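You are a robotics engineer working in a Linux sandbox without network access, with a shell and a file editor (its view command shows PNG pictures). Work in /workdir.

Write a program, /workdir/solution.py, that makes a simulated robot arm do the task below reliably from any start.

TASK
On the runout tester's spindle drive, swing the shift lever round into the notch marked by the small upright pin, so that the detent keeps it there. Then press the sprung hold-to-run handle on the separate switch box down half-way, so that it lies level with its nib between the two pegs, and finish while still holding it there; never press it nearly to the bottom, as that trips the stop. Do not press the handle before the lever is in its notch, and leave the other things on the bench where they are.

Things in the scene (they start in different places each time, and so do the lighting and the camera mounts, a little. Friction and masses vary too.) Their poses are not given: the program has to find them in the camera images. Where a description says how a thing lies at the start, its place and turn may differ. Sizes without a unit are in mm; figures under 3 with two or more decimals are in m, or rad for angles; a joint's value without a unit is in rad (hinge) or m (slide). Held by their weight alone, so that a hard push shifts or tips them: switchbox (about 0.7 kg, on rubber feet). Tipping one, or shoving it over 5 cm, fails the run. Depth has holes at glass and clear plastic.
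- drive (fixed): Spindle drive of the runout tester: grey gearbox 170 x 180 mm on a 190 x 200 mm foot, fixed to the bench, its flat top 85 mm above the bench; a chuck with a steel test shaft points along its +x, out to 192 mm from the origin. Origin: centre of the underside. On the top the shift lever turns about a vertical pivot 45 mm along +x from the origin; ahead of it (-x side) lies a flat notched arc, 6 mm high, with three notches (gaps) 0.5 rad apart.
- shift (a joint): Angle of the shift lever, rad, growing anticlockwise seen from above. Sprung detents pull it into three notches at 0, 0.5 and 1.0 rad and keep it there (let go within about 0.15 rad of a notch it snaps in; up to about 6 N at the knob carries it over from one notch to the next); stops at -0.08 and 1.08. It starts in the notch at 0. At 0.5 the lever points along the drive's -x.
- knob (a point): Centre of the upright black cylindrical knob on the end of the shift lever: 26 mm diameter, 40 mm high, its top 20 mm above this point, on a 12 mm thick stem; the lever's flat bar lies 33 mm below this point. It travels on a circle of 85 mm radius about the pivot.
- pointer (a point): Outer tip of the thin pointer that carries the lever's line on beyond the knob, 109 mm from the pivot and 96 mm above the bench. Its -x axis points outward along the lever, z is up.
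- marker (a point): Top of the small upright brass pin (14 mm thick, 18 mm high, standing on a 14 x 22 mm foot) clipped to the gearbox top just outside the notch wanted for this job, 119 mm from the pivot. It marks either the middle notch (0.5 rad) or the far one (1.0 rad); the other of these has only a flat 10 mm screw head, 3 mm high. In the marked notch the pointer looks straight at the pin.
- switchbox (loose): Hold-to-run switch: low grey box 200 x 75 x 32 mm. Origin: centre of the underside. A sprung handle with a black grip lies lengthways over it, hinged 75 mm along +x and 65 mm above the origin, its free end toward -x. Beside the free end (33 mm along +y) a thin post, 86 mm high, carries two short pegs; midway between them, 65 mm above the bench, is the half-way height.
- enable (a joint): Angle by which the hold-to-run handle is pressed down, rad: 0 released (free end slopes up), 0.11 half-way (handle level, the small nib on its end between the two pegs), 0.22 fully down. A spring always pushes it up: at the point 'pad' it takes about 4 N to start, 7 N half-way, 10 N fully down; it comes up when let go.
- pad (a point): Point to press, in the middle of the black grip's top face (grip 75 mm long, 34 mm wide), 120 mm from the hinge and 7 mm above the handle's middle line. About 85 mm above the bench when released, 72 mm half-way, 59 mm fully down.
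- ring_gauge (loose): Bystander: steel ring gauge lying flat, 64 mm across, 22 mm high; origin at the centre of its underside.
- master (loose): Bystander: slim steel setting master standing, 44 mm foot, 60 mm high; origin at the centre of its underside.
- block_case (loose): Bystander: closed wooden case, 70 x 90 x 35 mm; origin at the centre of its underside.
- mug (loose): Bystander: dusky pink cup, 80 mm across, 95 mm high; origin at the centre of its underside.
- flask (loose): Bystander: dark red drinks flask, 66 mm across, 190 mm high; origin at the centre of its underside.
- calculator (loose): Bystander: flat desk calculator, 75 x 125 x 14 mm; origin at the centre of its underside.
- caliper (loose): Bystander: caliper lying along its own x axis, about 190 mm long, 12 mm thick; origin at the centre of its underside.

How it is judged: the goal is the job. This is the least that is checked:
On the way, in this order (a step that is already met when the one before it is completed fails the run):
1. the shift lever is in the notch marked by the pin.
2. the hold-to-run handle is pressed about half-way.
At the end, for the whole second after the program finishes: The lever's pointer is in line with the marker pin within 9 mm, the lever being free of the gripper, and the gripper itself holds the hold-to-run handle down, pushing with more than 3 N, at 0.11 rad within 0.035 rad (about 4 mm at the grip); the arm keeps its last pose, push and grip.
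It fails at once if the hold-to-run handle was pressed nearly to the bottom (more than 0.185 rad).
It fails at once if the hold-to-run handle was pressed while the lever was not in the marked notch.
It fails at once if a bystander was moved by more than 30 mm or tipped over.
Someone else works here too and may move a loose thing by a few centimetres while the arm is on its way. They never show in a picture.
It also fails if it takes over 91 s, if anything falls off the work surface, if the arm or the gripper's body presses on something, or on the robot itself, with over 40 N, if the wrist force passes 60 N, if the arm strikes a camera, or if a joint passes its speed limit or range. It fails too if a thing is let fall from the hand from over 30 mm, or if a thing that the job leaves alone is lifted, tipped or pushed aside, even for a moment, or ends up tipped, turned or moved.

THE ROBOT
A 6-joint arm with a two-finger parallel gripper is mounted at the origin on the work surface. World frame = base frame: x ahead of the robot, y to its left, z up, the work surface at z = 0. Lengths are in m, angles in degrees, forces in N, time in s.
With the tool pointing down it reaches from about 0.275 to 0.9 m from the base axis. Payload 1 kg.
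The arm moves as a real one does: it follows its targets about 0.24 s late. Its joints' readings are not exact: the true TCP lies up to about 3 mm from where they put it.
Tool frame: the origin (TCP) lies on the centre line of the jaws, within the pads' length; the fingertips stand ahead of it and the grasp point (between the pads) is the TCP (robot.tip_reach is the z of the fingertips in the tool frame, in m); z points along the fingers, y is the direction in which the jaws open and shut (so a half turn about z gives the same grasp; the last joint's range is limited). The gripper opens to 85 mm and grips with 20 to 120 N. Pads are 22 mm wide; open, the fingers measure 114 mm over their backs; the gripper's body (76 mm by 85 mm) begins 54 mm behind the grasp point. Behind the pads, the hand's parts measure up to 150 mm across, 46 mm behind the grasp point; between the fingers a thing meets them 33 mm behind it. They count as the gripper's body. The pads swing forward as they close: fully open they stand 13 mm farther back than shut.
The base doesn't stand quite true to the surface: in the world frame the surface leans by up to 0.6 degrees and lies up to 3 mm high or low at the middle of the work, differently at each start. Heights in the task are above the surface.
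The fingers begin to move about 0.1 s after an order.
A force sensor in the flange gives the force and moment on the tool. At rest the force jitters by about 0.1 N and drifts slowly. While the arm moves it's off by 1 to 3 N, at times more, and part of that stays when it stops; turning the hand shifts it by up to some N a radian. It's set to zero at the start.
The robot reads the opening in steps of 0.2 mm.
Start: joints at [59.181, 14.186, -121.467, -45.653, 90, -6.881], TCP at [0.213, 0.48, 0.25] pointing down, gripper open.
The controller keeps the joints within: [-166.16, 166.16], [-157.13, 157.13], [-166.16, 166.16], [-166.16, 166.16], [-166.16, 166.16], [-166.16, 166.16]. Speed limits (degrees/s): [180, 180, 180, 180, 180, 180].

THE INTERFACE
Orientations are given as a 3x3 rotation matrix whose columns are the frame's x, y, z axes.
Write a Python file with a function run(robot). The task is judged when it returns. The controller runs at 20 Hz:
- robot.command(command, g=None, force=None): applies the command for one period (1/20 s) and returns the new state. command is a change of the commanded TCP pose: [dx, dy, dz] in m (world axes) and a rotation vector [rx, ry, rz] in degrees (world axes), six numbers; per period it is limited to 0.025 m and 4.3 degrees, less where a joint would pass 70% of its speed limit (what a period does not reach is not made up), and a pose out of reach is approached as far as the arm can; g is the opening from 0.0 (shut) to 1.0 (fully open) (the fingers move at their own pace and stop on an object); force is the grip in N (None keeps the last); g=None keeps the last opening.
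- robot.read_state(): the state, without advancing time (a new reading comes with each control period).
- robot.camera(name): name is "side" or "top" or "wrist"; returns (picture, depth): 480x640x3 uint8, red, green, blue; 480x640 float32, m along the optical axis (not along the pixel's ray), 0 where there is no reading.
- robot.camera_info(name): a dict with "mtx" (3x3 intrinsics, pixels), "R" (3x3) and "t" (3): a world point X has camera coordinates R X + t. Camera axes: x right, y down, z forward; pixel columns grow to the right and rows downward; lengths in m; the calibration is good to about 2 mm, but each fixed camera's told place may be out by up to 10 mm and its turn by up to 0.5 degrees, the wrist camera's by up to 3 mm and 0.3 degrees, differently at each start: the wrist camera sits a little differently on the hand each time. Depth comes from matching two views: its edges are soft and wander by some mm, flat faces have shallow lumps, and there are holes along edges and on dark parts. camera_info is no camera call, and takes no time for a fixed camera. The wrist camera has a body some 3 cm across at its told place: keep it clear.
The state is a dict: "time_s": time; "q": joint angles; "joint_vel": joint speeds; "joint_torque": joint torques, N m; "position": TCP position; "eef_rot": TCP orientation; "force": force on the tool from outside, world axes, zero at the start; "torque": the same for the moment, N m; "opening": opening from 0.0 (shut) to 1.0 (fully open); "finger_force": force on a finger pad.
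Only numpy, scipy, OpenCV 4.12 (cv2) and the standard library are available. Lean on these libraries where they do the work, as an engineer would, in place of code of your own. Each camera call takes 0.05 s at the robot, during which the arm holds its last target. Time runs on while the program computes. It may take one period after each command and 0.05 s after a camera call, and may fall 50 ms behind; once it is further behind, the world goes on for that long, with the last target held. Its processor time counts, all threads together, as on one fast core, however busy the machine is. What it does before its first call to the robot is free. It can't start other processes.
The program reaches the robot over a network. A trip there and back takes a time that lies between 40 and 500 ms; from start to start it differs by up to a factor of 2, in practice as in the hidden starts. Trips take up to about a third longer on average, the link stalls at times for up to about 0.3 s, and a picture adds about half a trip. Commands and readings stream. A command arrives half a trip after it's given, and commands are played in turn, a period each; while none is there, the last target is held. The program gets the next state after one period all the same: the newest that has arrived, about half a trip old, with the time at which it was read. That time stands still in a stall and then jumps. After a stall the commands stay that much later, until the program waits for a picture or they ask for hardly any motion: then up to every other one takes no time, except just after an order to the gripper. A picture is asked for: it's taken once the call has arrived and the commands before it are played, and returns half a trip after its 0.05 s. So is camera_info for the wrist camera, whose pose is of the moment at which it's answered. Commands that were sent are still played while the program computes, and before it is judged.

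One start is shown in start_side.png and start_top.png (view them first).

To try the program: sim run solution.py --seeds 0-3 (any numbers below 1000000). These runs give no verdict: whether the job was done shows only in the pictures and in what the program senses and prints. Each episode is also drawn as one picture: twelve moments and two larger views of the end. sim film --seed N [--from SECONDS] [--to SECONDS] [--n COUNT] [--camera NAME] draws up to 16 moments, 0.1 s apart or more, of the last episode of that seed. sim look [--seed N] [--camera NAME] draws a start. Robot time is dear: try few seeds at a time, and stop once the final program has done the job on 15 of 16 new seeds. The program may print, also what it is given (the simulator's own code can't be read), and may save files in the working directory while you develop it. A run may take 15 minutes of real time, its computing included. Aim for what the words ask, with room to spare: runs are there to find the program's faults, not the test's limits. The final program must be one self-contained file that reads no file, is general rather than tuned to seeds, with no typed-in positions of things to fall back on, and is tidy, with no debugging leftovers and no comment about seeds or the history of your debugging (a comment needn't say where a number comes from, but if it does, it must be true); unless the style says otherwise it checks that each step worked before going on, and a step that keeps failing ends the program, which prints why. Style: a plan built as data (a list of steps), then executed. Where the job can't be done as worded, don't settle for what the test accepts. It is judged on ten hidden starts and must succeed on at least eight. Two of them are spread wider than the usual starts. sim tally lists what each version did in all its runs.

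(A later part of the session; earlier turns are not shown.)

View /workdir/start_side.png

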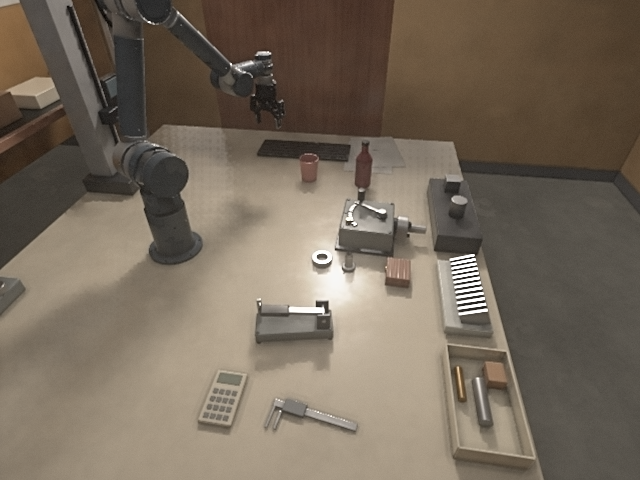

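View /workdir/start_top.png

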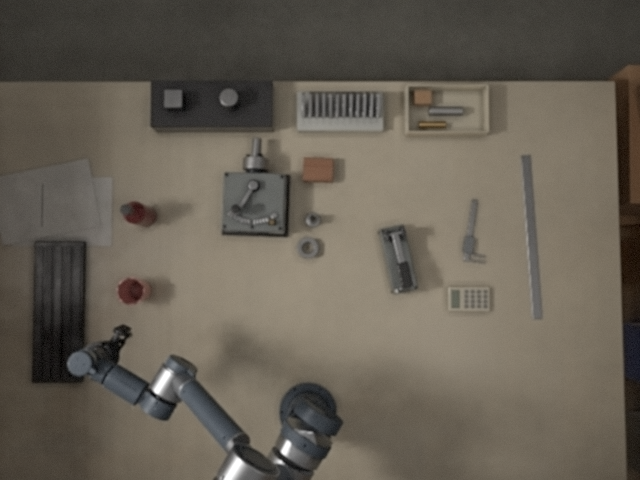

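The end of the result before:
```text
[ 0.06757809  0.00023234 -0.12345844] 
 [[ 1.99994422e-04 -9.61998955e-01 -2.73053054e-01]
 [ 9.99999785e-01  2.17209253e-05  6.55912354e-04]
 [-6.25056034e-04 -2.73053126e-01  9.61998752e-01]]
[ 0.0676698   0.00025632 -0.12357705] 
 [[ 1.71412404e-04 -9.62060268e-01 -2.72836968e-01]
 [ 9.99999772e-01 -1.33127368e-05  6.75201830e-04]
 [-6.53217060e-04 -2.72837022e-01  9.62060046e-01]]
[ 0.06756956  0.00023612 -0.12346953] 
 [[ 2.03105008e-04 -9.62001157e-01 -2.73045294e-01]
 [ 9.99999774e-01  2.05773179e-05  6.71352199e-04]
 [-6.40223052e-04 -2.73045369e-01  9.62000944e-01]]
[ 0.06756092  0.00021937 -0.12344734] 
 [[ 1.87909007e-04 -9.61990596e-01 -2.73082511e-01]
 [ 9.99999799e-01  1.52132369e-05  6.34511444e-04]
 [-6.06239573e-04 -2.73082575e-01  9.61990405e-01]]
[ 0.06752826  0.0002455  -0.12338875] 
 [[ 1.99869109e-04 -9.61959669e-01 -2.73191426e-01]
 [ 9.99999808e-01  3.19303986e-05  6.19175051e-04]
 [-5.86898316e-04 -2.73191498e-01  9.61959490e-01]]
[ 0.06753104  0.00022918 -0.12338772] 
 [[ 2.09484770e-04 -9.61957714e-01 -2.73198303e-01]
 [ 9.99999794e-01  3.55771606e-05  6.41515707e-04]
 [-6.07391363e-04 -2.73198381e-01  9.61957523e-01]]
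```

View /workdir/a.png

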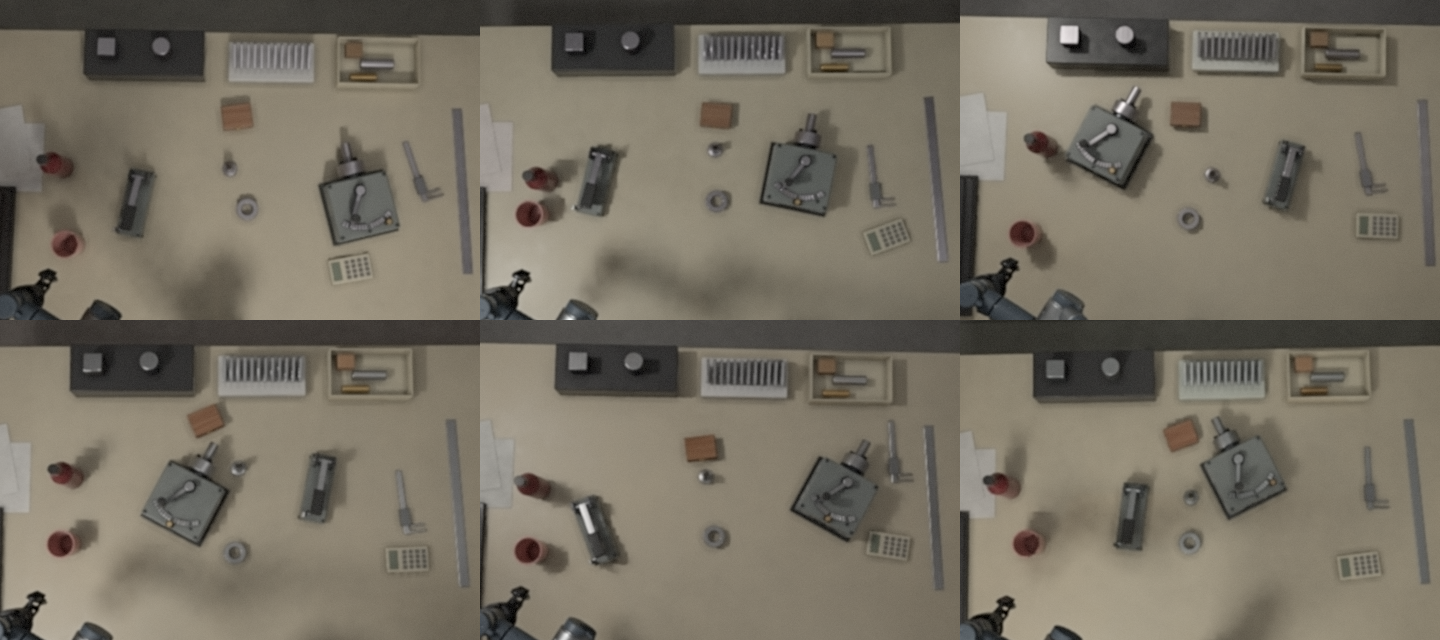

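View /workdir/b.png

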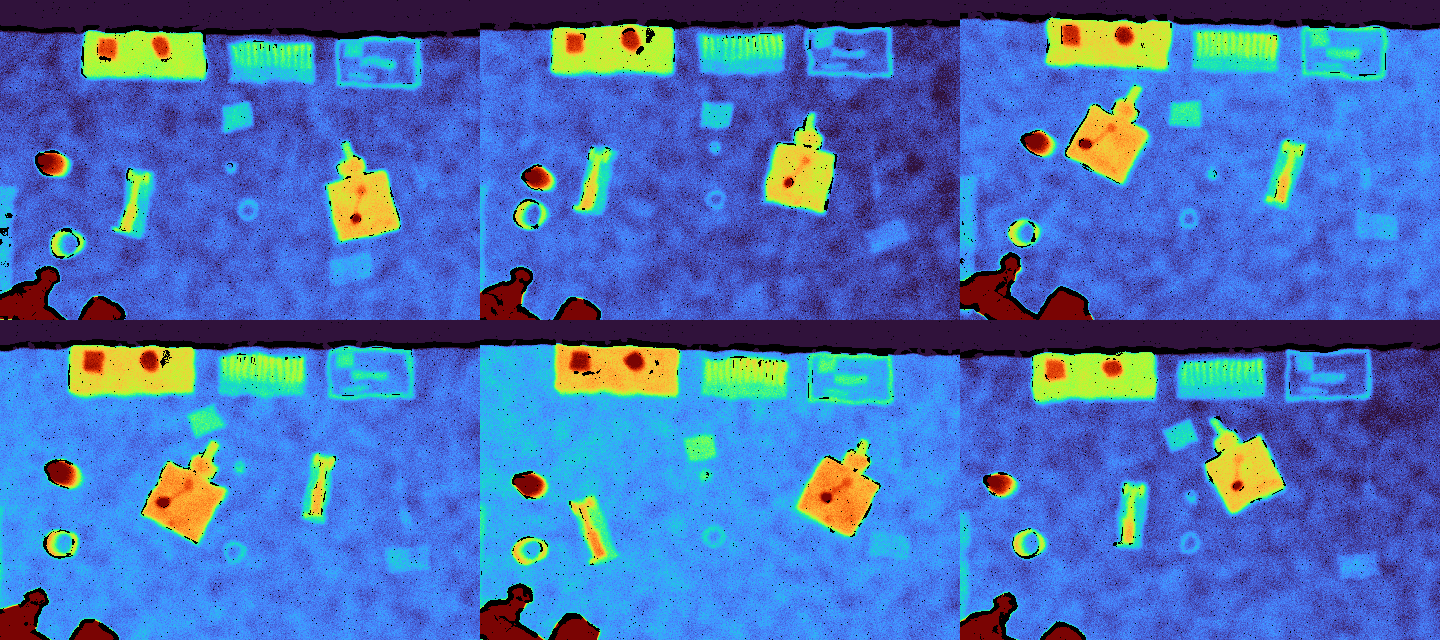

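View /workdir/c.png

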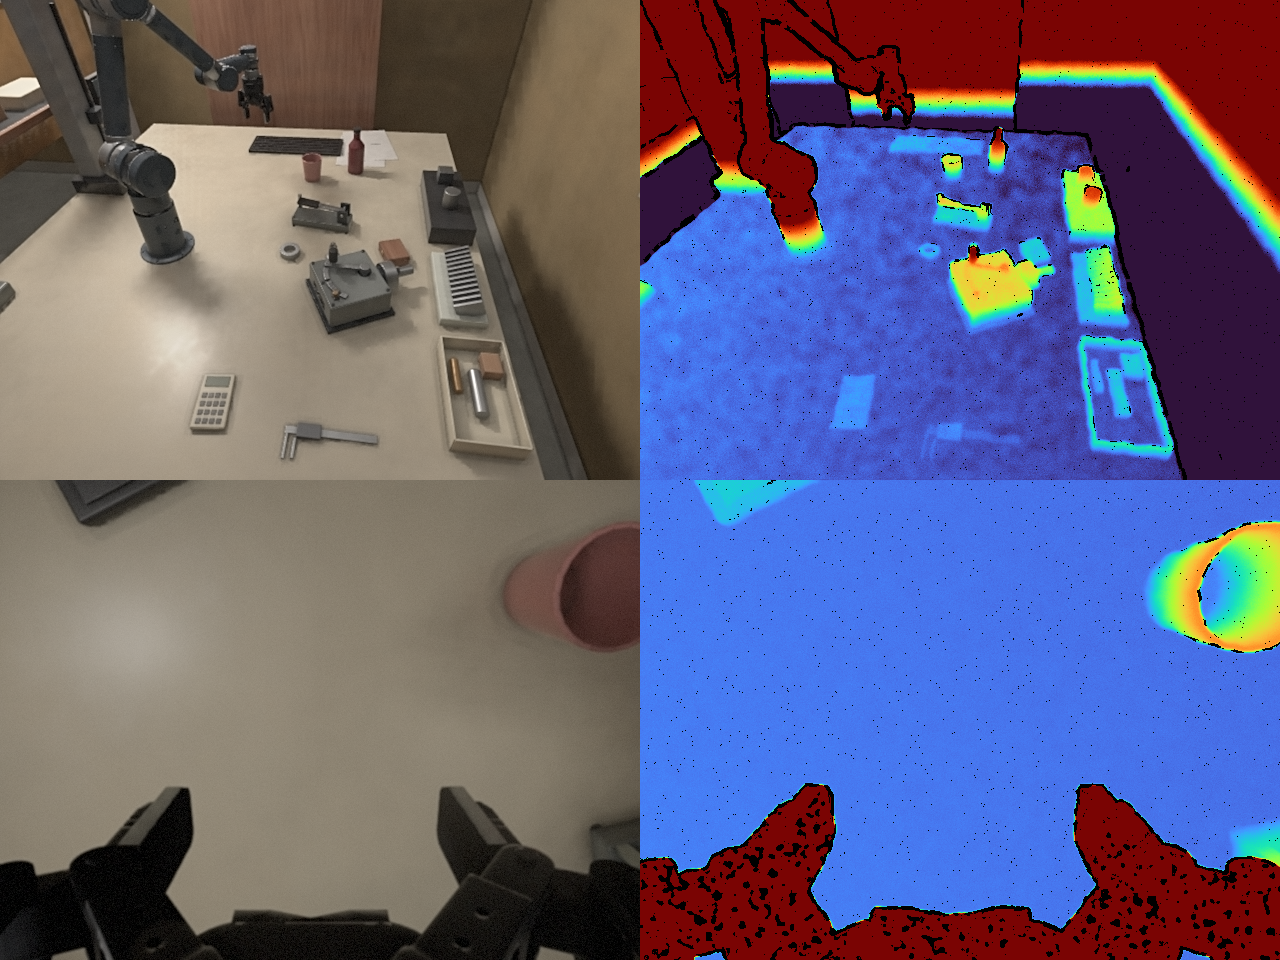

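```bash
cd /workdir; cat > base.py <<'E'
import numpy as np, cv2
from scipy import ndimage
from scipy.spatial.transform import Rotation
def cloud(dep,info):
    K=info['mtx'];v,u=np.mgrid[:480,:640]
    P=np.stack([(u-K[0,2])/K[0,0]*dep,(v-K[1,2])/K[1,1]*dep,dep],-1)
    return (P-info['t'])@info['R']
def plane(P,tols=(.02,.01,.005,.004)):
    c=np.array([0,0,np.median(P[np.abs(P[:,2])<.03,2])]);A=np.c_[P[:,:2],np.ones(len(P))]
    for t in tols:
        k=np.abs(A@c-P[:,2])<t;c=np.linalg.lstsq(A[k],P[k,2],rcond=None)[0]
    return c
CELL=.005;X0,Y0,NX,NY=.1,-.7,180,280
def hmap(dep,info):
    P=cloud(dep,info)[dep>0]
    ij=np.round((P[:,:2]-[X0,Y0])/CELL).astype(int)
    k=(ij>=0).all(1)&(ij<[NX,NY]).all(1);P=P[k];ij=ij[k]
    c=plane(P[::7]);h=P[:,2]-P[:,:2]@c[:2]-c[2]
    H=np.full((NX,NY),-9.);np.maximum.at(H,tuple(ij.T),h)
    idx=ndimage.distance_transform_edt(H<-8,return_distances=False,return_indices=True)
    return np.clip(H[tuple(idx)],0,.12).astype('f4'),c
def drive(x,y):
    h=np.zeros_like(x);h[(x>0)&(x<.192)&(abs(y)<.012)]=.06;h[(x>0)&(x<.135)&(abs(y)<.03)]=.075
    h[(abs(x)<.085)&(abs(y)<.09)]=.087
    return h,((abs(x)<.11)&(abs(y)<.115))|((x>0)&(x<.2)&(abs(y)<.045))
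def box(x,y):
    h=np.zeros_like(x);h[(abs(x)<.1)&(abs(y)<.0375)]=.032
    k=(x>-.085)&(x<.085)&(abs(y)<.016);h[k]=.07+.11*(.075-x[k])
    h[(abs(x-.075)<.012)&(abs(y)<.028)]=.07
    return h,(abs(x)<.12)&(abs(y)<.058)
def match(H,model,r):
    g=np.arange(-r,r+1)*CELL;X,Y=np.meshgrid(g,g,indexing='ij');res=[]
    Hp=np.pad(H,r)
    for a in np.radians(np.arange(-180,180,6)):
        c,s=np.cos(a),np.sin(a);h,m=model(c*X+s*Y,-s*X+c*Y)
        h=cv2.GaussianBlur(h.astype('f4'),(0,0),.8)
        e=cv2.matchTemplate(Hp,h,cv2.TM_SQDIFF,mask=m.astype('f4'))/m.sum()
        i,j=np.unravel_index(e.argmin(),e.shape);res.append((np.sqrt(max(e[i,j],0)),X0+i*CELL,Y0+j*CELL,a))
    res.sort();b=res[0]
    alt=[q for q in res if abs((q[3]-b[3]+np.pi)%(2*np.pi)-np.pi)>.5][0]
    return b,alt
def down(yaw):
    c,s=np.cos(yaw),np.sin(yaw);return np.array([[c,s,0],[s,-c,0],[0,0,-1.]])
E
cat > t.py <<'E'
from base import *
import pickle,glob,time
for f in sorted(glob.glob('data/g_*.pkl')):
    d=pickle.load(open(f,'rb'));(im,dep),info=d['top'];t=time.process_time()
    H,c=hmap(dep,info);print(f,c.round(4))
    for m,r in((drive,41),(box,27)):print(np.round(match(H,m,r),3).tolist())
    print(time.process_time()-t)
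E
python3 t.py
cat base.py > grab2.py; cat >> grab2.py <<'E'
import pickle
def run(robot):
    log=[];D={'log':log,'views':[]}
    s=robot.read_state();cur=[s['position'].copy(),s['eef_rot'].copy()]
    def go(p,R,v=.3,g=None,hold=16):
        p0,R0=cur;rv=Rotation.from_matrix(R@R0.T).as_rotvec(degrees=True)
        n=int(max(np.linalg.norm(p-p0)/v,np.linalg.norm(rv)/50,.3)*20*1.5)
        u=np.linspace(0,1,n+1);u=u*u*(3-2*u)
        for k,du in enumerate(np.r_[np.diff(u),np.zeros(hold)]):
            s=robot.command(np.r_[(p-p0)*du,rv*du],g=g);s['cmd']=p0+(p-p0)*u[min(k+1,n)];log.append(s)
        cur[:]=p,R
        print(s['time_s'],((s['position']-p)*1e3).round(1),Rotation.from_matrix(s['eef_rot']@R.T).as_rotvec(degrees=True).round(2),s['force'].round(2),s['q'].round(0))
    def snap(n):
        D['views'].append((n,robot.camera('wrist'),robot.camera_info('wrist'),robot.read_state()))
    im,dep=robot.camera('top');info=robot.camera_info('top');D['top']=((im,dep),info)
    H,c=hmap(dep,info);d=match(H,drive,41)[0];b=match(H,box,27)[0];D['d']=d;D['b']=b;print(d,b)
    go(cur[0]+[0,0,.03],cur[1])
    go(np.array([d[1],d[2],.28]),down(d[3]));snap('d0')
    e=lambda a:np.array([np.cos(a),np.sin(a),0])
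    go(np.array([d[1],d[2],.21])-.05*e(d[3]),down(d[3]));snap('d1')
    go(cur[0]+[0,0,.04],cur[1])
    go(np.array([b[1],b[2],.22])-.03*e(b[3]),down(b[3]),g=1);snap('b0')
    go(np.array([b[1],b[2],.17])-.045*e(b[3]),down(b[3]),g=0);snap('b1')
    go(np.array([b[1],b[2],.125])-.045*e(b[3]),down(b[3]),g=0);snap('b2')
    go(np.array([b[1],b[2],.2])-.045*e(b[3]),down(b[3]-np.pi/2),g=0);snap('b3')
    go(np.array([b[1],b[2],.125])-.045*e(b[3]),down(b[3]-np.pi/2),g=0);snap('b4')
    go(cur[0]+[0,0,.01],cur[1],v=.005)
    go(cur[0]+[0,0,-.01],cur[1],v=.005)
    pickle.dump(D,open('data/h_%d.pkl'%int(abs(info['t'][0])*1e6),'wb'))
E
```

```text
data/g_22760.pkl [-0.0081 -0.0023  0.0015]
[[0.016, 0.455, -0.365, 0.209], [0.024, 0.455, -0.365, -2.932]]
[[0.011, 0.46, 0.3, -0.209], [0.013, 0.46, 0.3, 2.932]]
0.7209923049999999
data/g_27448.pkl [-0.0012  0.0087 -0.0037]
[[0.015, 0.52, -0.26, -0.209], [0.024, 0.52, -0.26, -1.78]]
[[0.011, 0.525, 0.335, -0.209], [0.013, 0.525, 0.335, 2.932]]
0.5909909739999999
data/g_30688.pkl [ 0.0093 -0.0033 -0.0026]
[[0.018, 0.605, 0.26, -0.419], [0.025, 0.605, 0.255, 1.152]]
[[0.01, 0.535, -0.265, -0.314], [0.012, 0.53, -0.26, 2.827]]
0.6199289960000001
data/g_33798.pkl [-0.0021  0.0065  0.008 ]
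[[0.017, 0.525, 0.13, -0.524], [0.024, 0.525, 0.13, 2.618]]
[[0.008, 0.565, -0.26, -0.209], [0.011, 0.565, -0.26, 2.932]]
0.627344473
data/g_45287.pkl [0.0065 0.0075 0.0091]
[[0.018, 0.55, -0.37, -0.524], [0.024, 0.555, -0.365, -2.094]]
[[0.011, 0.445, 0.34, 0.419], [0.013, 0.44, 0.34, -2.723]]
0.619901327
data/g_6219.pkl [-0.0101  0.0064  0.002 ]
[[0.015, 0.595, -0.14, 0.419], [0.024, 0.59, -0.135, -1.047]]
[[0.01, 0.485, 0.195, -0.105], [0.012, 0.485, 0.195, 3.037]]
0.5975474590000003
```

```bash
cd /workdir; sim run grab2.py --seeds 0-2; ls data pics
cat > v2.py <<'E'
from base import *
import pickle,glob,sys
for n,f in enumerate(sorted(glob.glob('data/h_*.pkl'))):
    D=pickle.load(open(f,'rb'));a=[]
    for name,(im,dep),info,s in D['views']:
        W=cloud(dep,info);h=cv2.applyColorMap(np.clip((W[...,2]+.01)/.17*255,0,255).astype('u1'),cv2.COLORMAP_TURBO);h[dep==0]=0
        a.append(np.vstack([im[...,::-1],h]))
    cv2.imwrite(f'd{n}.png',np.hstack(a[:3]));cv2.imwrite(f'b{n}.png',np.hstack([a[3],a[4],a[6]]))
E
python3 v2.py
```

View /workdir/d0.png

View /workdir/b0.png

```text
seed 0: ran (35.93 s, 0.74 s of it while the program computed)
  peaks (forces smoothed over 0.04 s; joint_speed as a share of its limit): {'wrist_N': 1.72, 'joint_speed': 0.28}
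  printed:
    (np.float64(0.017172045743617755), np.float64(0.525), np.float64(0.13000000000000012), np.float64(-0.5235987755982988)) (np.float64(0.008309618433898255), np.float64(0.5650000000000001), np.float64(-0.25999999999999995), np.float64(-0.20943951023931956))
    2.4833 [0.6 1.  0.3] [ 0.29 -0.17 -0.  ] [-0.64  0.05 -1.04] [  59.   11. -119.  -40.   90.   -7.]
    6.1167 [-0.2  2.1  1.2] [-0.21 -0.29  0.24] [ 3.67 -5.73 -1.12] [   8.   13. -116.  -39.   90.   37.]
    8.5167 [ 3.3 -0.9  3.9] [-0.22 -0.23 -0.14] [ 3.82 -6.53 -0.53] [  11.   17. -127.  -54.   90.   41.]
    10.925 [ 0.5  1.1 -0.3] [-0.23 -0.26 -0.  ] [ 3.43 -6.27 -0.6 ] [  11.   12. -125.  -47.   90.   41.]
    13.7833 [0.5 2.4 1.5] [-0.14 -0.35 -0.02] [ 4.63 -4.5  -0.28] [ -31.   25. -112.  -47.   90.  -19.]
    16.0083 [2.  0.7 4.5] [-0.05 -0.23 -0.01] [ 3.83 -4.3   0.26] [ -32.   29. -117.  -56.   90.  -20.]
    18.325 [0.9 1.  2.3] [-0.12 -0.37 -0.  ] [ 4.1  -5.78 -0.33] [ -32.   35. -118.  -64.   90.  -20.]
    23.075 [0.1 0.7 0.6] [-0.32  0.14  0.26] [ -1.   -11.69   0.36] [ -32.   26. -116.  -51.   90.   70.]
    25.5417 [1.6 0.6 4.6] [-0.39  0.05 -0.  ] [ -1.58 -10.44   0.5 ] [ -32.   35. -118.  -63.   90.   70.]
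    30.45 [0.7 1.2 1.2] [-0.34  0.11 -0.  ] [ -0.9  -10.04  -0.31] [ -32.   34. -118.  -62.   90.   70.]
    34.2667 [0.7 1.2 1.2] [-0.34  0.11 -0.  ] [ -0.95 -10.24   0.48] [ -32.   35. -118.  -64.   90.   70.]
seed 1: ran (35.04 s, 0.73 s of it while the program computed)
  peaks (forces smoothed over 0.04 s; joint_speed as a share of its limit): {'wrist_N': 1.66, 'joint_speed': 0.31}
  printed:
    (np.float64(0.015353257934803832), np.float64(0.595), np.float64(-0.1399999999999999), np.float64(0.4188790204786391)) (np.float64(0.00963651320948309), np.float64(0.485), np.float64(0.19500000000000006), np.float64(-0.10471975511965978))
    2.2917 [2.1 3.5 2.9] [ 0.6  -0.36  0.  ] [ 0.58  0.86 -0.45] [  59.   11. -119.  -40.   90.   -7.]
    6.7583 [1.9 4.2 4. ] [ 0.21 -0.71  0.04] [-2.1   0.17  0.39] [ -19.   21. -104.  -36.   90.  -43.]
    8.825 [3.5 3.8 5.6] [ 0.2  -0.73 -0.  ] [-2.63 -0.36  0.35] [ -22.   24. -116.  -50.   90.  -46.]
    11.0417 [2.  3.8 2.7] [ 0.23 -0.66 -0.  ] [-1.9  -0.1  -0.64] [ -22.   19. -114.  -43.   90.  -46.]
    13.7 [2.2 2.6 4.5] [-0.13 -0.71  0.04] [-3.97  0.42 -0.67] [  17.   15. -128.  -53.   90.   23.]
    15.8833 [3.3 3.8 5.6] [-0.15 -0.77 -0.  ] [-4.81  0.51 -0.08] [  17.   21. -133.  -65.   90.   23.]
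    18.125 [2.5 3.7 5. ] [-0.16 -0.74 -0.  ] [-4.09 -0.03  0.26] [  17.   29. -135.  -75.   90.   23.]
    22.675 [1.7 3.8 3.5] [-0.76  0.19  0.16] [-4.97  5.96  0.55] [  18.   16. -131.  -57.   89.  113.]
    24.8833 [3.3 4.  6.1] [-0.68  0.05 -0.01] [-4.48  4.75  0.61] [  18.   29. -134.  -72.   89.  114.]
    29.5667 [2.2 3.7 3.9] [-0.71  0.17 -0.  ] [-4.06  5.74 -0.66] [  18.   27. -134.  -71.   89.  114.]
    33.3583 [2.2 3.7 4. ] [-0.71  0.16 -0.  ] [-5.84  5.49  1.13] [  18.   29. -134.  -73.   89.  114.]
seed 2: ran (36.18 s, 0.75 s of it while the program computed)
  peaks (forces smoothed over 0.04 s; joint_speed as a share of its limit): {'wrist_N': 1.65, 'joint_speed': 0.28}; upsets: ['switchbox was moved 19 mm at 17.1 s']
  printed:
    (np.float64(0.018361587222444707), np.float64(0.55), np.float64(-0.36999999999999994), np.float64(-0.5235987755982988)) (np.float64(0.010845872093356745), np.float64(0.44500000000000006), np.float64(0.3400000000000001), np.float64(0.4188790204786391))
    2.3083 [2.1 3.5 3.3] [ 0.59 -0.35  0.  ] [-0.55 -0.75  0.45] [  59.   11. -119.  -40.   90.   -7.]
    7.6667 [2.  4.1 4. ] [-0.45 -0.59  0.05] [-2.19 -0.66 -0.24] [-39.  27. -95. -33.  90.  -9.]
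    9.5917 [3.1 3.  5.3] [-0.46 -0.62 -0.03] [-2.49 -1.32  0.41] [ -40.   28. -109.  -47.   90.  -10.]
    11.5833 [2.1 3.8 3.2] [-0.41 -0.55  0.  ] [-1.61 -1.41 -0.91] [ -40.   24. -107.  -41.   90.  -10.]
    15.6917 [2.3 3.2 4. ] [ 0.22 -0.71 -0.04] [-0.77 -0.67  0.57] [  32.   18. -122.  -52.   90.    8.]
    17.725 [2.8 4.  5. ] [ 0.23 -0.72  0.  ] [-0.79 -1.16  0.14] [  32.   24. -127.  -62.   90.    8.]
    19.675 [2.4 3.7 5.2] [ 0.22 -0.71  0.  ] [-1.51 -0.94 -0.06] [  32.   31. -129.  -71.   90.    8.]
    24.05 [1.9 3.6 3.6] [-0.7  -0.19  0.08] [-2.09 -0.06  0.58] [  32.   20. -125.  -55.   89.   98.]
    26.0917 [3.  4.3 6.5] [-0.65 -0.28  0.01] [-1.98 -0.86  0.31] [  32.   31. -128.  -69.   89.   98.]
    30.6333 [2.2 3.6 3.9] [-0.69 -0.21 -0.01] [-3.4  -0.47 -0.11] [  32.   29. -128.  -67.   89.   98.]
    34.575 [2.2 3.6 3.9] [-0.69 -0.22 -0.01] [-2.28 -0.47  0.03] [  32.   31. -128.  -69.   89.   98.]
seed 0 drawn, picture: /workdir/pics/film_9_0.png
seed 1 drawn, picture: /workdir/pics/film_9_1.png
seed 2 drawn, picture: /workdir/pics/film_9_2.png
3 run
data:
g_22760.pkl
g_27448.pkl
g_30688.pkl
g_33798.pkl
g_45287.pkl
g_6219.pkl
h_33798.pkl
h_45287.pkl
h_6219.pkl

pics:
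film_9_0.png
film_9_1.png
film_9_2.png
```

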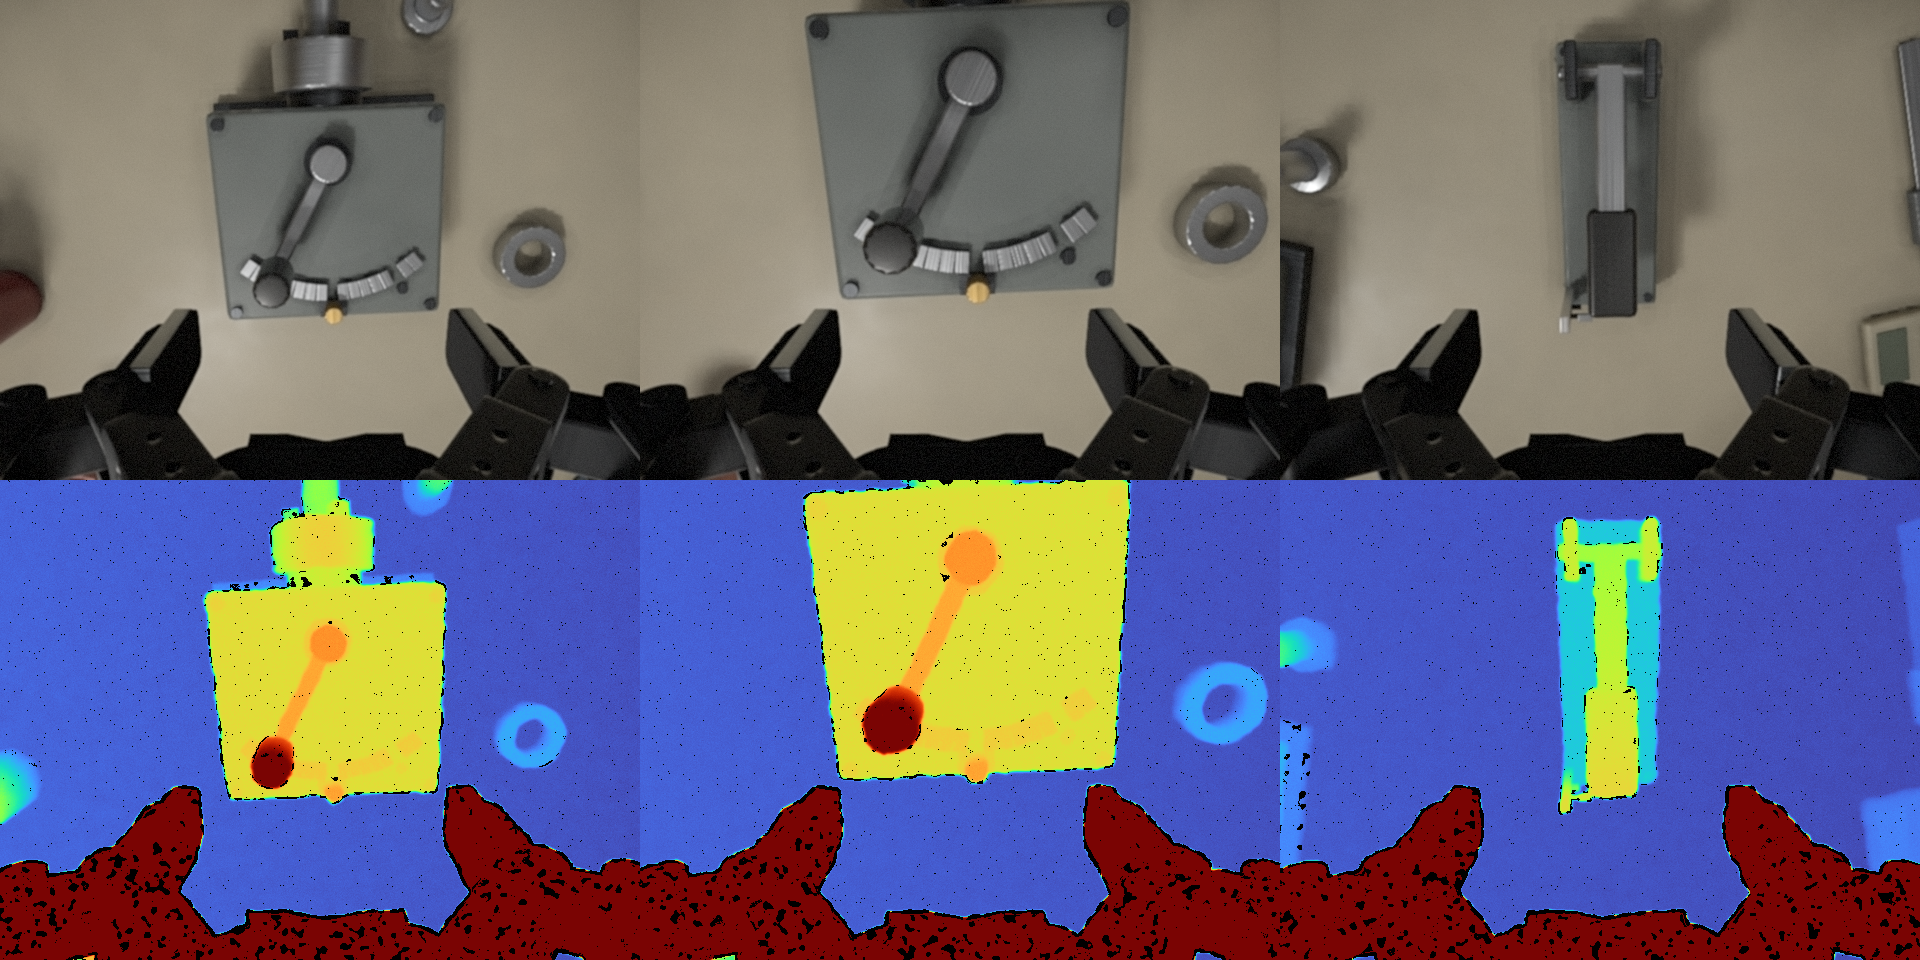

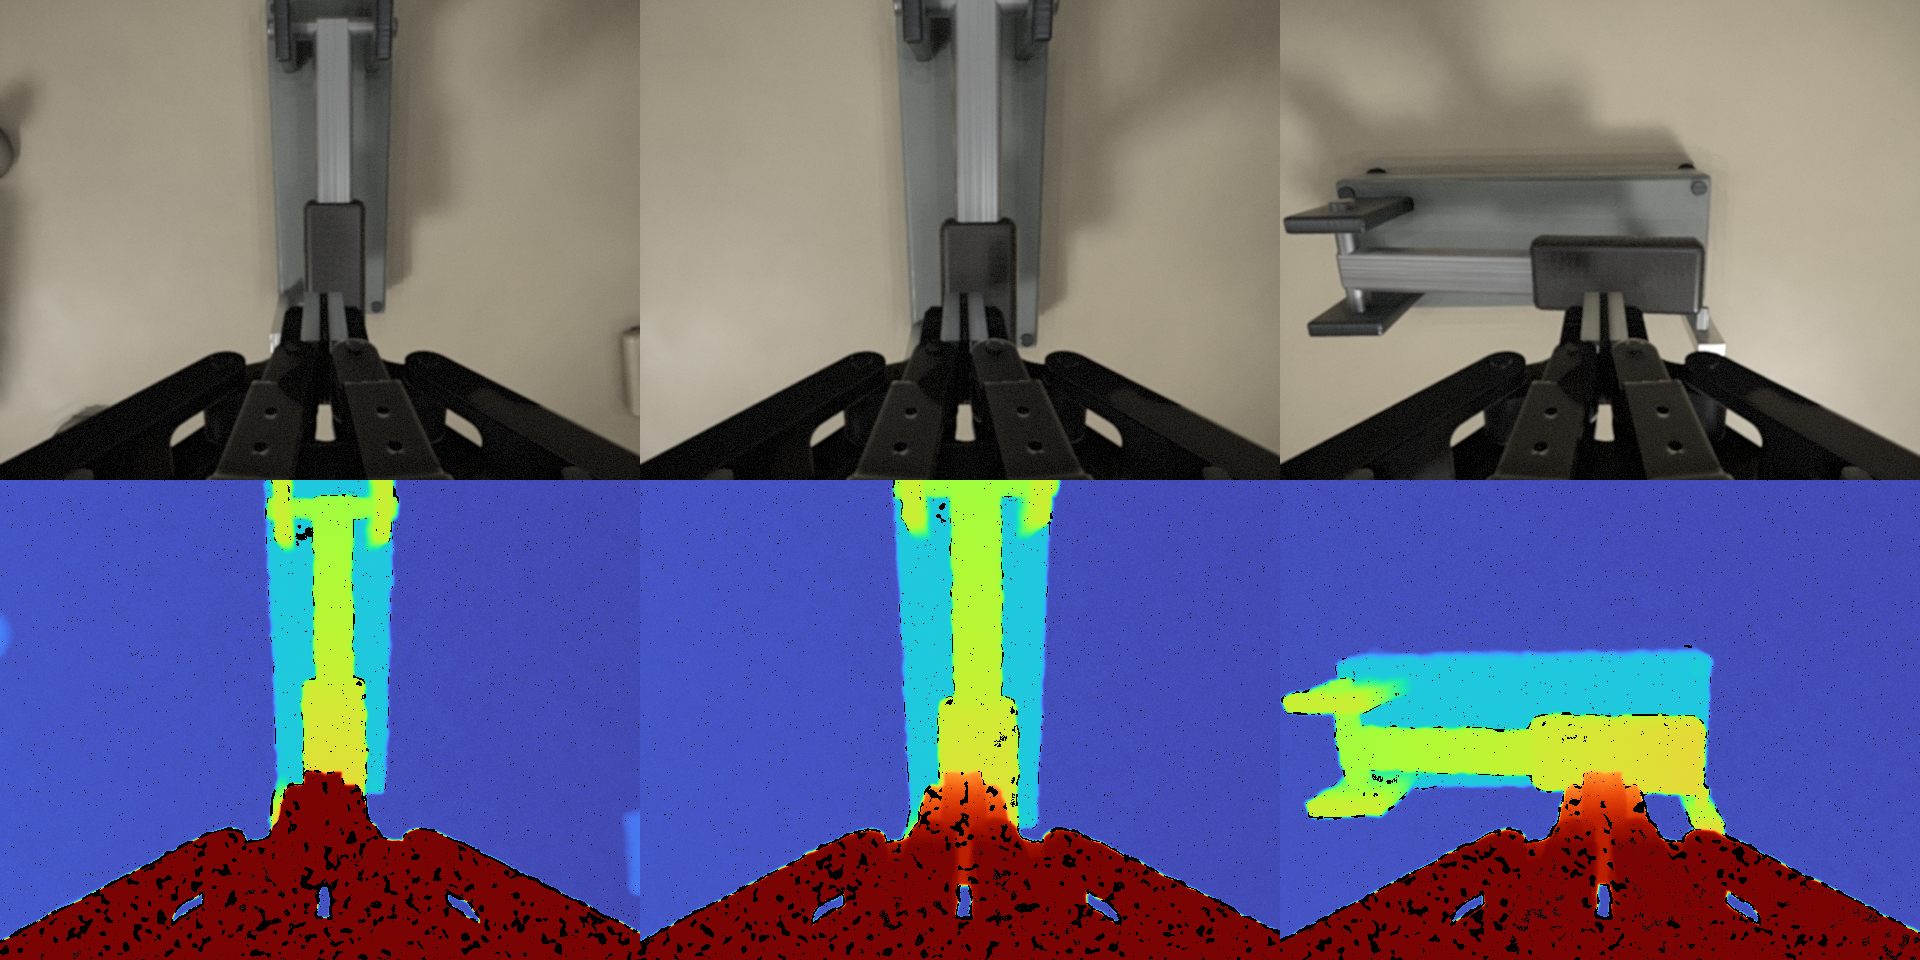

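```bash
cd /workdir; cat > t2.py <<'E'
from base import *
import pickle,glob
np.set_printoptions(linewidth=200,suppress=True,precision=1)
for n,f in enumerate(sorted(glob.glob('data/h_*.pkl'))):
    D=pickle.load(open(f,'rb'));print(f)
    for name,(im,dep),info,s in D['views']:
        W=cloud(dep,info);P=W[dep>0];c=plane(P[::5],(.02,.008,.003,.002));h=P[:,2]-P[:,:2]@c[:2]-c[2]
        o=D['d'] if name[0]=='d' else D['b'];a=o[3];q=(P[:,:2]-o[1:3])@np.array([[np.cos(a),-np.sin(a)],[np.sin(a),np.cos(a)]])
        print(name,'plane',c[:2]*1e3,'z at obj',round((c@[o[1],o[2],1])*1e3,1),'rms',round(h[abs(h)<.003].std()*1e3,2))
        if name[0]=='d':
            k=(abs(q)<.1).all(1)&(h>.06)&(h<.18);hist,e=np.histogram(h[k],np.arange(.06,.18,.001))
            print('  peaks',[(round(e[i]*1e3+.5,1),int(hist[i])) for i in range(1,len(hist)-1) if hist[i]>=max(hist[i-1],hist[i+1]) and hist[i]>80])
        else:
            g=(h>.06)&(h<.095)&(abs(q[:,0]+.04)<.025)&(abs(q[:,1])<.04);y0=np.median(q[g,1])
            print('  prof',np.array([np.median(h[k])*1e3 if (k:=(abs(q[:,1]-y0)<.005)&(abs(q[:,0]-x)<.003)&(h<.1)).sum()>5 else np.nan for x in np.arange(-.11,.11,.01)]))
    L=D['log']
    if n==0:
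        for s in L[-175:-100:2]+L[185:240]:print(s['time_s'],s['cmd']*1e3,(s['position']-s['cmd'])*1e3,s['force'])
E
python3 t2.py
```

```text
data/h_33798.pkl
d0 plane [2.5 7.8] z at obj 7.4 rms 0.84
  peaks [(np.float64(69.5), 96), (np.float64(78.5), 382), (np.float64(79.5), 382), (np.float64(84.5), 17066), (np.float64(90.5), 1062), (np.float64(96.5), 99), (np.float64(101.5), 593), (np.float64(106.5), 471), (np.float64(154.5), 414)]
d1 plane [2.3 7.8] z at obj 6.8 rms 0.76
  peaks [(np.float64(69.5), 82), (np.float64(71.5), 107), (np.float64(79.5), 301), (np.float64(84.5), 33344), (np.float64(90.5), 1899), (np.float64(94.5), 151), (np.float64(101.5), 1136), (np.float64(106.5), 992), (np.float64(154.5), 969)]
b0 plane [-0.2  6.7] z at obj 5.2 rms 0.78
  prof [ nan  nan 85.5 88.7 87.6 86.5 85.4 84.  83.  81.6 78.9 77.7 76.7 75.6 74.4 73.2 72.2 71.2 69.7 32.5 31.5  0.5]
b1 plane [-0.5  7.1] z at obj 4.7 rms 0.73
  prof [ nan  nan  nan  nan  nan 86.6 85.3 84.1 83.1 81.5 78.9 77.8 76.7 75.5 74.5 73.2 72.3 71.3 69.9 34.3 32.   nan]
b2 plane [-0.4  6.8] z at obj 4.8 rms 0.69
  prof [ nan  nan  nan  nan  nan  nan 85.5 84.3 83.  81.7 78.8 77.9 76.7 75.5 74.5 73.3 72.2 71.1 70.   nan  nan  nan]
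b3 plane [4.4 3.4] z at obj 5.4 rms 0.76
  prof [ 0.4 31.9 71.5 88.7 87.7 86.7 85.7 84.5 83.4 82.  79.  77.6 76.6 75.4 74.3 73.1 72.  70.9 69.8 54.7 37.3 20.7]
b4 plane [3.8 3.7] z at obj 4.8 rms 0.7
  prof [ 3.3 32.1 33.  88.7 87.6 86.4 85.4 84.1 83.1 81.9 78.4 76.1 75.1 73.5 72.5 70.8 69.5 68.1 68.9 32.7 44.1  nan]
24.4333 [ 521.  -250.6  180.6] [ 0.7  1.1 20.7] [ -1.1 -10.8  -0.5]
24.5 [ 521.  -250.6  156.3] [ 0.7  1.1 44.9] [ -1.5 -11.   -0.5]
24.625 [ 521.  -250.6  134.5] [ 0.7  1.1 66.7] [ -1.1 -10.9  -0.2]
24.7333 [ 521.  -250.6  125. ] [ 0.7  1.1 76.2] [ -1.8 -10.9  -0.2]
24.825 [ 521.  -250.6  125. ] [ 0.7  1.1 76.2] [ -1.4 -10.6  -0.5]
24.9 [ 521.  -250.6  125. ] [ 0.7  1.1 76.2] [ -1.6 -10.7  -0.3]
25.0417 [ 521.  -250.6  125. ] [ 3.3 -0.5 68.3] [ -1.3 -11.2   0.7]
25.1417 [ 521.  -250.6  125. ] [ 2.5 -0.  49.4] [ -1.6 -10.9   0.6]
25.225 [ 521.  -250.6  125. ] [ 2.4  0.1 32.4] [ -0.5 -11.6  -0.2]
25.325 [ 521.  -250.6  125. ] [ 1.4  0.6 15.6] [-2.1 -9.6 -0.9]
25.45 [ 521.  -250.6  125. ] [1.6 0.5 6.9] [ -1.  -10.2  -0.3]
25.5417 [ 521.  -250.6  125. ] [1.6 0.6 4.6] [ -1.6 -10.4   0.5]
26.7667 [ 521.  -250.6  125. ] [0.7 1.1 1.2] [ -1.1 -11.    0.5]
26.8667 [ 521.  -250.6  125.1] [0.7 1.1 1.1] [ -1.5 -11.    0.7]
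26.875 [ 521.  -250.6  125.3] [0.7 1.1 0.9] [ -1.3 -10.8   0.9]
26.9167 [ 521.  -250.6  125.5] [0.7 1.1 0.7] [ -1.3 -10.9   0.7]
27.0417 [ 521.  -250.6  125.7] [0.7 1.1 0.4] [ -1.4 -10.9   1.1]
27.225 [ 521.  -250.6  126. ] [0.7 1.1 0.1] [ -1.7 -10.6   0.8]
27.325 [ 521.  -250.6  126.4] [ 0.7  1.1 -0.2] [ -1.  -10.6   1.2]
27.4417 [ 521.  -250.6  126.8] [ 0.7  1.1 -0.6] [ -1.7 -10.5   0.8]
27.5417 [ 521.  -250.6  127.2] [ 0.7  1.1 -1. ] [ -1.1 -10.9   0.7]
27.6583 [ 521.  -250.6  127.6] [ 0.7  1.1 -1.4] [ -1.1 -10.7   0.8]
27.7583 [ 521.  -250.6  128. ] [ 0.7  1.1 -1.8] [ -1.3 -10.5   0.6]
27.8583 [ 521.  -250.6  128.5] [ 0.7  1.1 -2.3] [ -1.2 -11.    0.6]
27.9417 [ 521.  -250.6  129. ] [ 0.7  1.1 -2.8] [ -1.3 -11.1   0.6]
28.0417 [ 521.  -250.6  129.5] [ 0.6  1.2 -2.9] [ -1.1 -10.8   1. ]
28.0917 [ 521.  -250.6  130. ] [ 0.6  1.2 -3. ] [ -0.9 -10.5   0.3]
28.1917 [ 521.  -250.6  130.5] [ 0.5  1.2 -2.9] [ -1.6 -10.6   0.3]
28.2583 [ 521.  -250.6  131. ] [ 0.4  1.3 -3. ] [ -1.6 -10.   -0.4]
28.3583 [ 521.  -250.6  131.5] [ 0.4  1.3 -3. ] [ -0.8 -10.3   0.4]
28.4167 [ 521.  -250.6  132. ] [ 0.3  1.4 -3.2] [ -1.4 -10.1   0.5]
28.4167 [ 521.  -250.6  132.4] [ 0.3  1.4 -3.6] [ -1.4 -10.1   0.5]
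28.7333 [ 521.  -250.6  132.8] [ 0.   1.5 -2.8] [-0.4 -9.7 -0.5]
28.7917 [ 521.  -250.6  133.2] [ 0.   1.6 -3. ] [-0.6 -9.7 -0.1]
28.8917 [ 521.  -250.6  133.6] [ 0.3  1.4 -2.7] [ -0.8 -10.3   0. ]
29.0417 [ 521.  -250.6  134. ] [ 0.5  1.2 -2.4] [ -1.1 -10.2  -0.3]
29.1333 [ 521.  -250.6  134.3] [ 0.5  1.2 -2.4] [ -1.3 -10.7   0.3]
29.2333 [ 521.  -250.6  134.5] [ 0.6  1.2 -2.1] [ -1.1 -10.6  -0.4]
12.825 [ 534.8 -247.5  220.5] [-17.7 141.3  12.4] [ 4.3 -5.9 -0.2]
12.8583 [ 535.3 -250.9  220.2] [-16.7 135.3  12.1] [ 3.6 -6.  -0.6]
12.9083 [ 535.6 -253.   220.1] [-14.9 123.5  11.5] [ 3.9 -5.7 -0.5]
12.9583 [ 535.7 -253.8  220. ] [-12.9 110.7  11. ] [ 4.5 -5.7  0.8]
13.0083 [ 535.7 -253.8  220. ] [-11.1  97.7  10.1] [ 5.  -6.3  0.3]
13.0333 [ 535.7 -253.8  220. ] [-10.4  91.5   9.6] [ 4.5 -5.5  0.1]
13.0833 [ 535.7 -253.8  220. ] [-9.  79.4  8.6] [ 5.  -4.9  0.6]
13.1333 [ 535.7 -253.8  220. ] [-7.6 68.   7.6] [ 3.8 -5.6  0.3]
13.1833 [ 535.7 -253.8  220. ] [-6.3 57.3  6.8] [ 4.1 -4.9  0.4]
13.2333 [ 535.7 -253.8  220. ] [-5.1 47.5  6. ] [ 4.  -5.2 -0.5]
13.2833 [ 535.7 -253.8  220. ] [-4.1 38.7  5.3] [ 3.8 -6.  -0.7]
13.3333 [ 535.7 -253.8  220. ] [-3.2 30.8  4.7] [ 3.1 -4.8 -0.3]
13.35 [ 535.7 -253.8  220. ] [-2.9 28.4  4.5] [ 4.7 -5.1  0.4]
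13.3833 [ 535.7 -253.8  220. ] [-2.4 23.8  4.1] [ 4.3 -5.1 -1. ]
13.4333 [ 535.7 -253.8  220. ] [-1.6 17.8  3.6] [ 3.2 -4.6  0.2]
13.4833 [ 535.7 -253.8  220. ] [-1.  12.9  3. ] [ 3.2 -4.6 -0.2]
13.6 [ 535.7 -253.8  220. ] [-0.1  5.9  2. ] [ 4.3 -5.5 -0.2]
13.65 [ 535.7 -253.8  220. ] [0.1 4.4 1.7] [ 3.9 -5.6 -1. ]
13.7333 [ 535.7 -253.8  220. ] [0.4 2.9 1.5] [ 4.9 -4.9 -0.3]
13.7833 [ 535.7 -253.8  220. ] [0.5 2.4 1.5] [ 4.6 -4.5 -0.3]
14.8833 [ 535.2 -253.7  218.3] [1.2 1.1 2.9] [ 3.5 -4.4 -0.1]
14.925 [ 533.8 -253.4  213.7] [2.5 0.7 7.5] [ 4.  -4.4 -0.2]
14.975 [ 531.9 -253.   207. ] [ 4.5  0.3 14.2] [ 3.8 -4.3 -0. ]
15.025 [ 529.5 -252.5  199.1] [ 6.8 -0.2 22. ] [ 3.6 -4.5  0.1]
15.0667 [ 527.1 -251.9  190.9] [ 9.2 -0.7 30.4] [ 3.6 -4.2 -0.2]
15.1 [ 524.8 -251.5  183. ] [11.5 -1.2 38.2] [ 4.1 -4.2  0. ]
15.15 [ 522.8 -251.   176.3] [13.5 -1.6 44.9] [ 3.3 -4.4 -0.1]
15.2 [ 521.5 -250.8  171.7] [14.8 -1.9 49.5] [ 3.4 -4.7 -0. ]
15.2417 [ 521.  -250.6  170. ] [15.3 -2.  51.2] [ 4.  -4.3 -0. ]
15.2917 [ 521.  -250.6  170. ] [15.3 -2.  51.2] [ 3.5 -4.   0. ]
15.3417 [ 521.  -250.6  170. ] [15.3 -2.  51.2] [ 3.5 -4.4 -0.1]
15.3917 [ 521.  -250.6  170. ] [15.4 -2.  51.2] [ 3.6 -4.5  0. ]
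15.475 [ 521.  -250.6  170. ] [15.5 -2.1 50.4] [ 3.4 -4.6 -0. ]
15.525 [ 521.  -250.6  170. ] [15.4 -2.5 48.7] [ 4.1 -5.5  0.3]
15.575 [ 521.  -250.6  170. ] [14.5 -2.4 44.9] [ 4.7 -6.1  1.6]
15.6333 [ 521.  -250.6  170. ] [12.1 -1.6 37.7] [ 5.1 -4.8 -0.5]
15.6833 [ 521.  -250.6  170. ] [ 9.8 -0.9 31.5] [ 4.9 -4.3 -0.9]
15.7333 [ 521.  -250.6  170. ] [ 8.6 -0.7 26.8] [ 5.2 -4.9  0.3]
15.75 [ 521.  -250.6  170. ] [ 8.3 -0.7 25.3] [ 4.8 -5.2  0.1]
15.8 [ 521.  -250.6  170. ] [ 7.  -0.6 20. ] [ 4.1 -4.6 -0.2]
15.85 [ 521.  -250.6  170. ] [ 5.  -0.1 14.2] [ 3.4 -4.7 -0.1]
15.9 [ 521.  -250.6  170. ] [3.3 0.4 9.3] [ 4.1 -4.4 -1.2]
15.9167 [ 521.  -250.6  170. ] [2.9 0.5 8.1] [ 4.2 -4.  -1.5]
15.9583 [ 521.  -250.6  170. ] [2.3 0.7 5.9] [ 4.1 -4.3 -0.7]
16.0083 [ 521.  -250.6  170. ] [2.  0.7 4.5] [ 3.8 -4.3  0.3]
17.1417 [ 521.  -250.6  168.5] [0.7 1.2 2.8] [ 4.1 -4.4 -0. ]
17.1917 [ 521.  -250.6  164.3] [0.7 1.2 6.9] [ 4.  -4.8  0.1]
17.2417 [ 521.  -250.6  158.3] [ 0.7  1.2 12.9] [ 4.2 -4.5 -0. ]
17.2917 [ 521.  -250.6  151.2] [ 0.7  1.2 20. ] [ 4.  -5.3 -0. ]
17.2917 [ 521.  -250.6  143.8] [ 0.7  1.2 27.5] [ 4.  -5.3 -0. ]
17.3417 [ 521.  -250.6  136.7] [ 0.7  1.2 34.5] [ 4.2 -4.7 -0. ]
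17.3917 [ 521.  -250.6  130.7] [ 0.7  1.2 40.5] [ 4.4 -5.1  0.1]
17.4417 [ 521.  -250.6  126.5] [ 0.7  1.2 44.6] [ 4.  -4.8 -0.2]
17.5167 [ 521.  -250.6  125. ] [ 0.7  1.2 46.2] [ 3.9 -4.7  0.1]
17.5667 [ 521.  -250.6  125. ] [ 0.7  1.2 46.2] [ 4.  -4.6 -0.7]
data/h_45287.pkl
d0 plane [0.3 1.6] z at obj -1.7 rms 0.87
  peaks [(np.float64(69.5), 85), (np.float64(73.5), 140), (np.float64(79.5), 377), (np.float64(85.5), 13959), (np.float64(90.5), 1056), (np.float64(95.5), 91), (np.float64(102.5), 476), (np.float64(106.5), 377), (np.float64(154.5), 352)]
d1 plane [0. 2.] z at obj -2.0 rms 0.77
  peaks [(np.float64(66.5), 82), (np.float64(79.5), 525), (np.float64(85.5), 26800), (np.float64(90.5), 1704), (np.float64(94.5), 135), (np.float64(102.5), 939), (np.float64(107.5), 755), (np.float64(154.5), 712)]
b0 plane [5.2 3.6] z at obj 2.7 rms 0.78
  prof [69.2 83.4 89.  87.9 86.8 85.6 84.6 83.4 81.9 79.1 78.1 76.6 75.8 74.9 73.6 72.3 71.1 69.9 32.8 31.9  0.7 -0.1]
b1 plane [4.9 3.5] z at obj 2.5 rms 0.73
  prof [ nan  nan  nan  nan 88.2 87.  85.7 84.6 83.6 82.3 79.2 78.  76.9 75.9 74.8 73.6 72.5 71.4 70.4 39.9 32.3  nan]
b2 plane [4.8 3.4] z at obj 2.6 rms 0.7
  prof [ nan  nan  nan  nan 88.9 87.1 85.9 84.8 83.6 82.4 79.3 78.1 77.  76.  74.9 73.6 72.5 71.5 70.3  nan  nan  nan]
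b3 plane [1.7 5.7] z at obj 2.6 rms 0.76
  prof [-0.2 30.5 63.2 89.1 88.4 87.3 86.2 85.2 84.1 82.9 79.6 78.2 77.1 76.2 75.3 74.  72.8 71.7 70.7 64.2 45.4 22.7]
b4 plane [0.9 5.2] z at obj 2.2 rms 0.71
  prof [ 0.4 31.1 76.  89.4 88.4 87.3 86.1 85.1 84.  82.8 79.8 78.1 77.  76.  74.9 73.7 72.6 71.7 70.5 35.4  nan  nan]
data/h_6219.pkl
d0 plane [-8.9 -3.1] z at obj -0.1 rms 0.85
  peaks [(np.float64(73.5), 108), (np.float64(79.5), 353), (np.float64(85.5), 15419), (np.float64(90.5), 990), (np.float64(96.5), 93), (np.float64(102.5), 547), (np.float64(107.5), 419), (np.float64(155.5), 361)]
d1 plane [-9.3 -3.1] z at obj -0.2 rms 0.77
  peaks [(np.float64(68.5), 96), (np.float64(70.5), 111), (np.float64(72.5), 123), (np.float64(79.5), 417), (np.float64(85.5), 29273), (np.float64(91.5), 1728), (np.float64(96.5), 125), (np.float64(102.5), 1046), (np.float64(107.5), 857), (np.float64(155.5), 946)]
b0 plane [-7.5 -1.1] z at obj 0.5 rms 0.78
  prof [ nan  nan 61.9 87.1 89.1 88.1 87.  85.7 84.7 83.4 81.9 79.1 78.  76.8 75.8 74.5 73.6 72.5 71.2 70.1 33.1 31.7]
b1 plane [-8.1 -1.3] z at obj 0.4 rms 0.74
  prof [ nan  nan  nan 88.5 89.3 88.1 86.9 85.8 84.7 83.5 81.8 79.3 77.9 76.8 75.8 74.8 73.5 72.3 71.3 70.  42.   nan]
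b2 plane [-8.  -1.1] z at obj 0.7 rms 0.7
  prof [ nan  nan  nan  nan 89.2 88.1 87.  85.9 84.6 83.6 82.  79.2 78.1 77.  75.9 74.7 73.6 72.5 71.5  nan  nan  nan]
b3 plane [-5.   0.1] z at obj 0.8 rms 0.76
  prof [ 0.1  0.6 31.8 57.3 89.4 88.7 87.6 86.2 85.2 84.1 83.1 79.8 78.7 77.7 76.4 75.3 74.3 73.1 71.8 70.9 62.2 42.9]
b4 plane [-5.6 -0.3] z at obj 0.7 rms 0.71
  prof [-0.1  0.6 32.  68.  89.6 88.7 87.5 86.4 85.3 84.2 83.  79.8 78.4 77.3 76.2 75.2 74.1 73.  71.9 70.8 65.8  nan]
```

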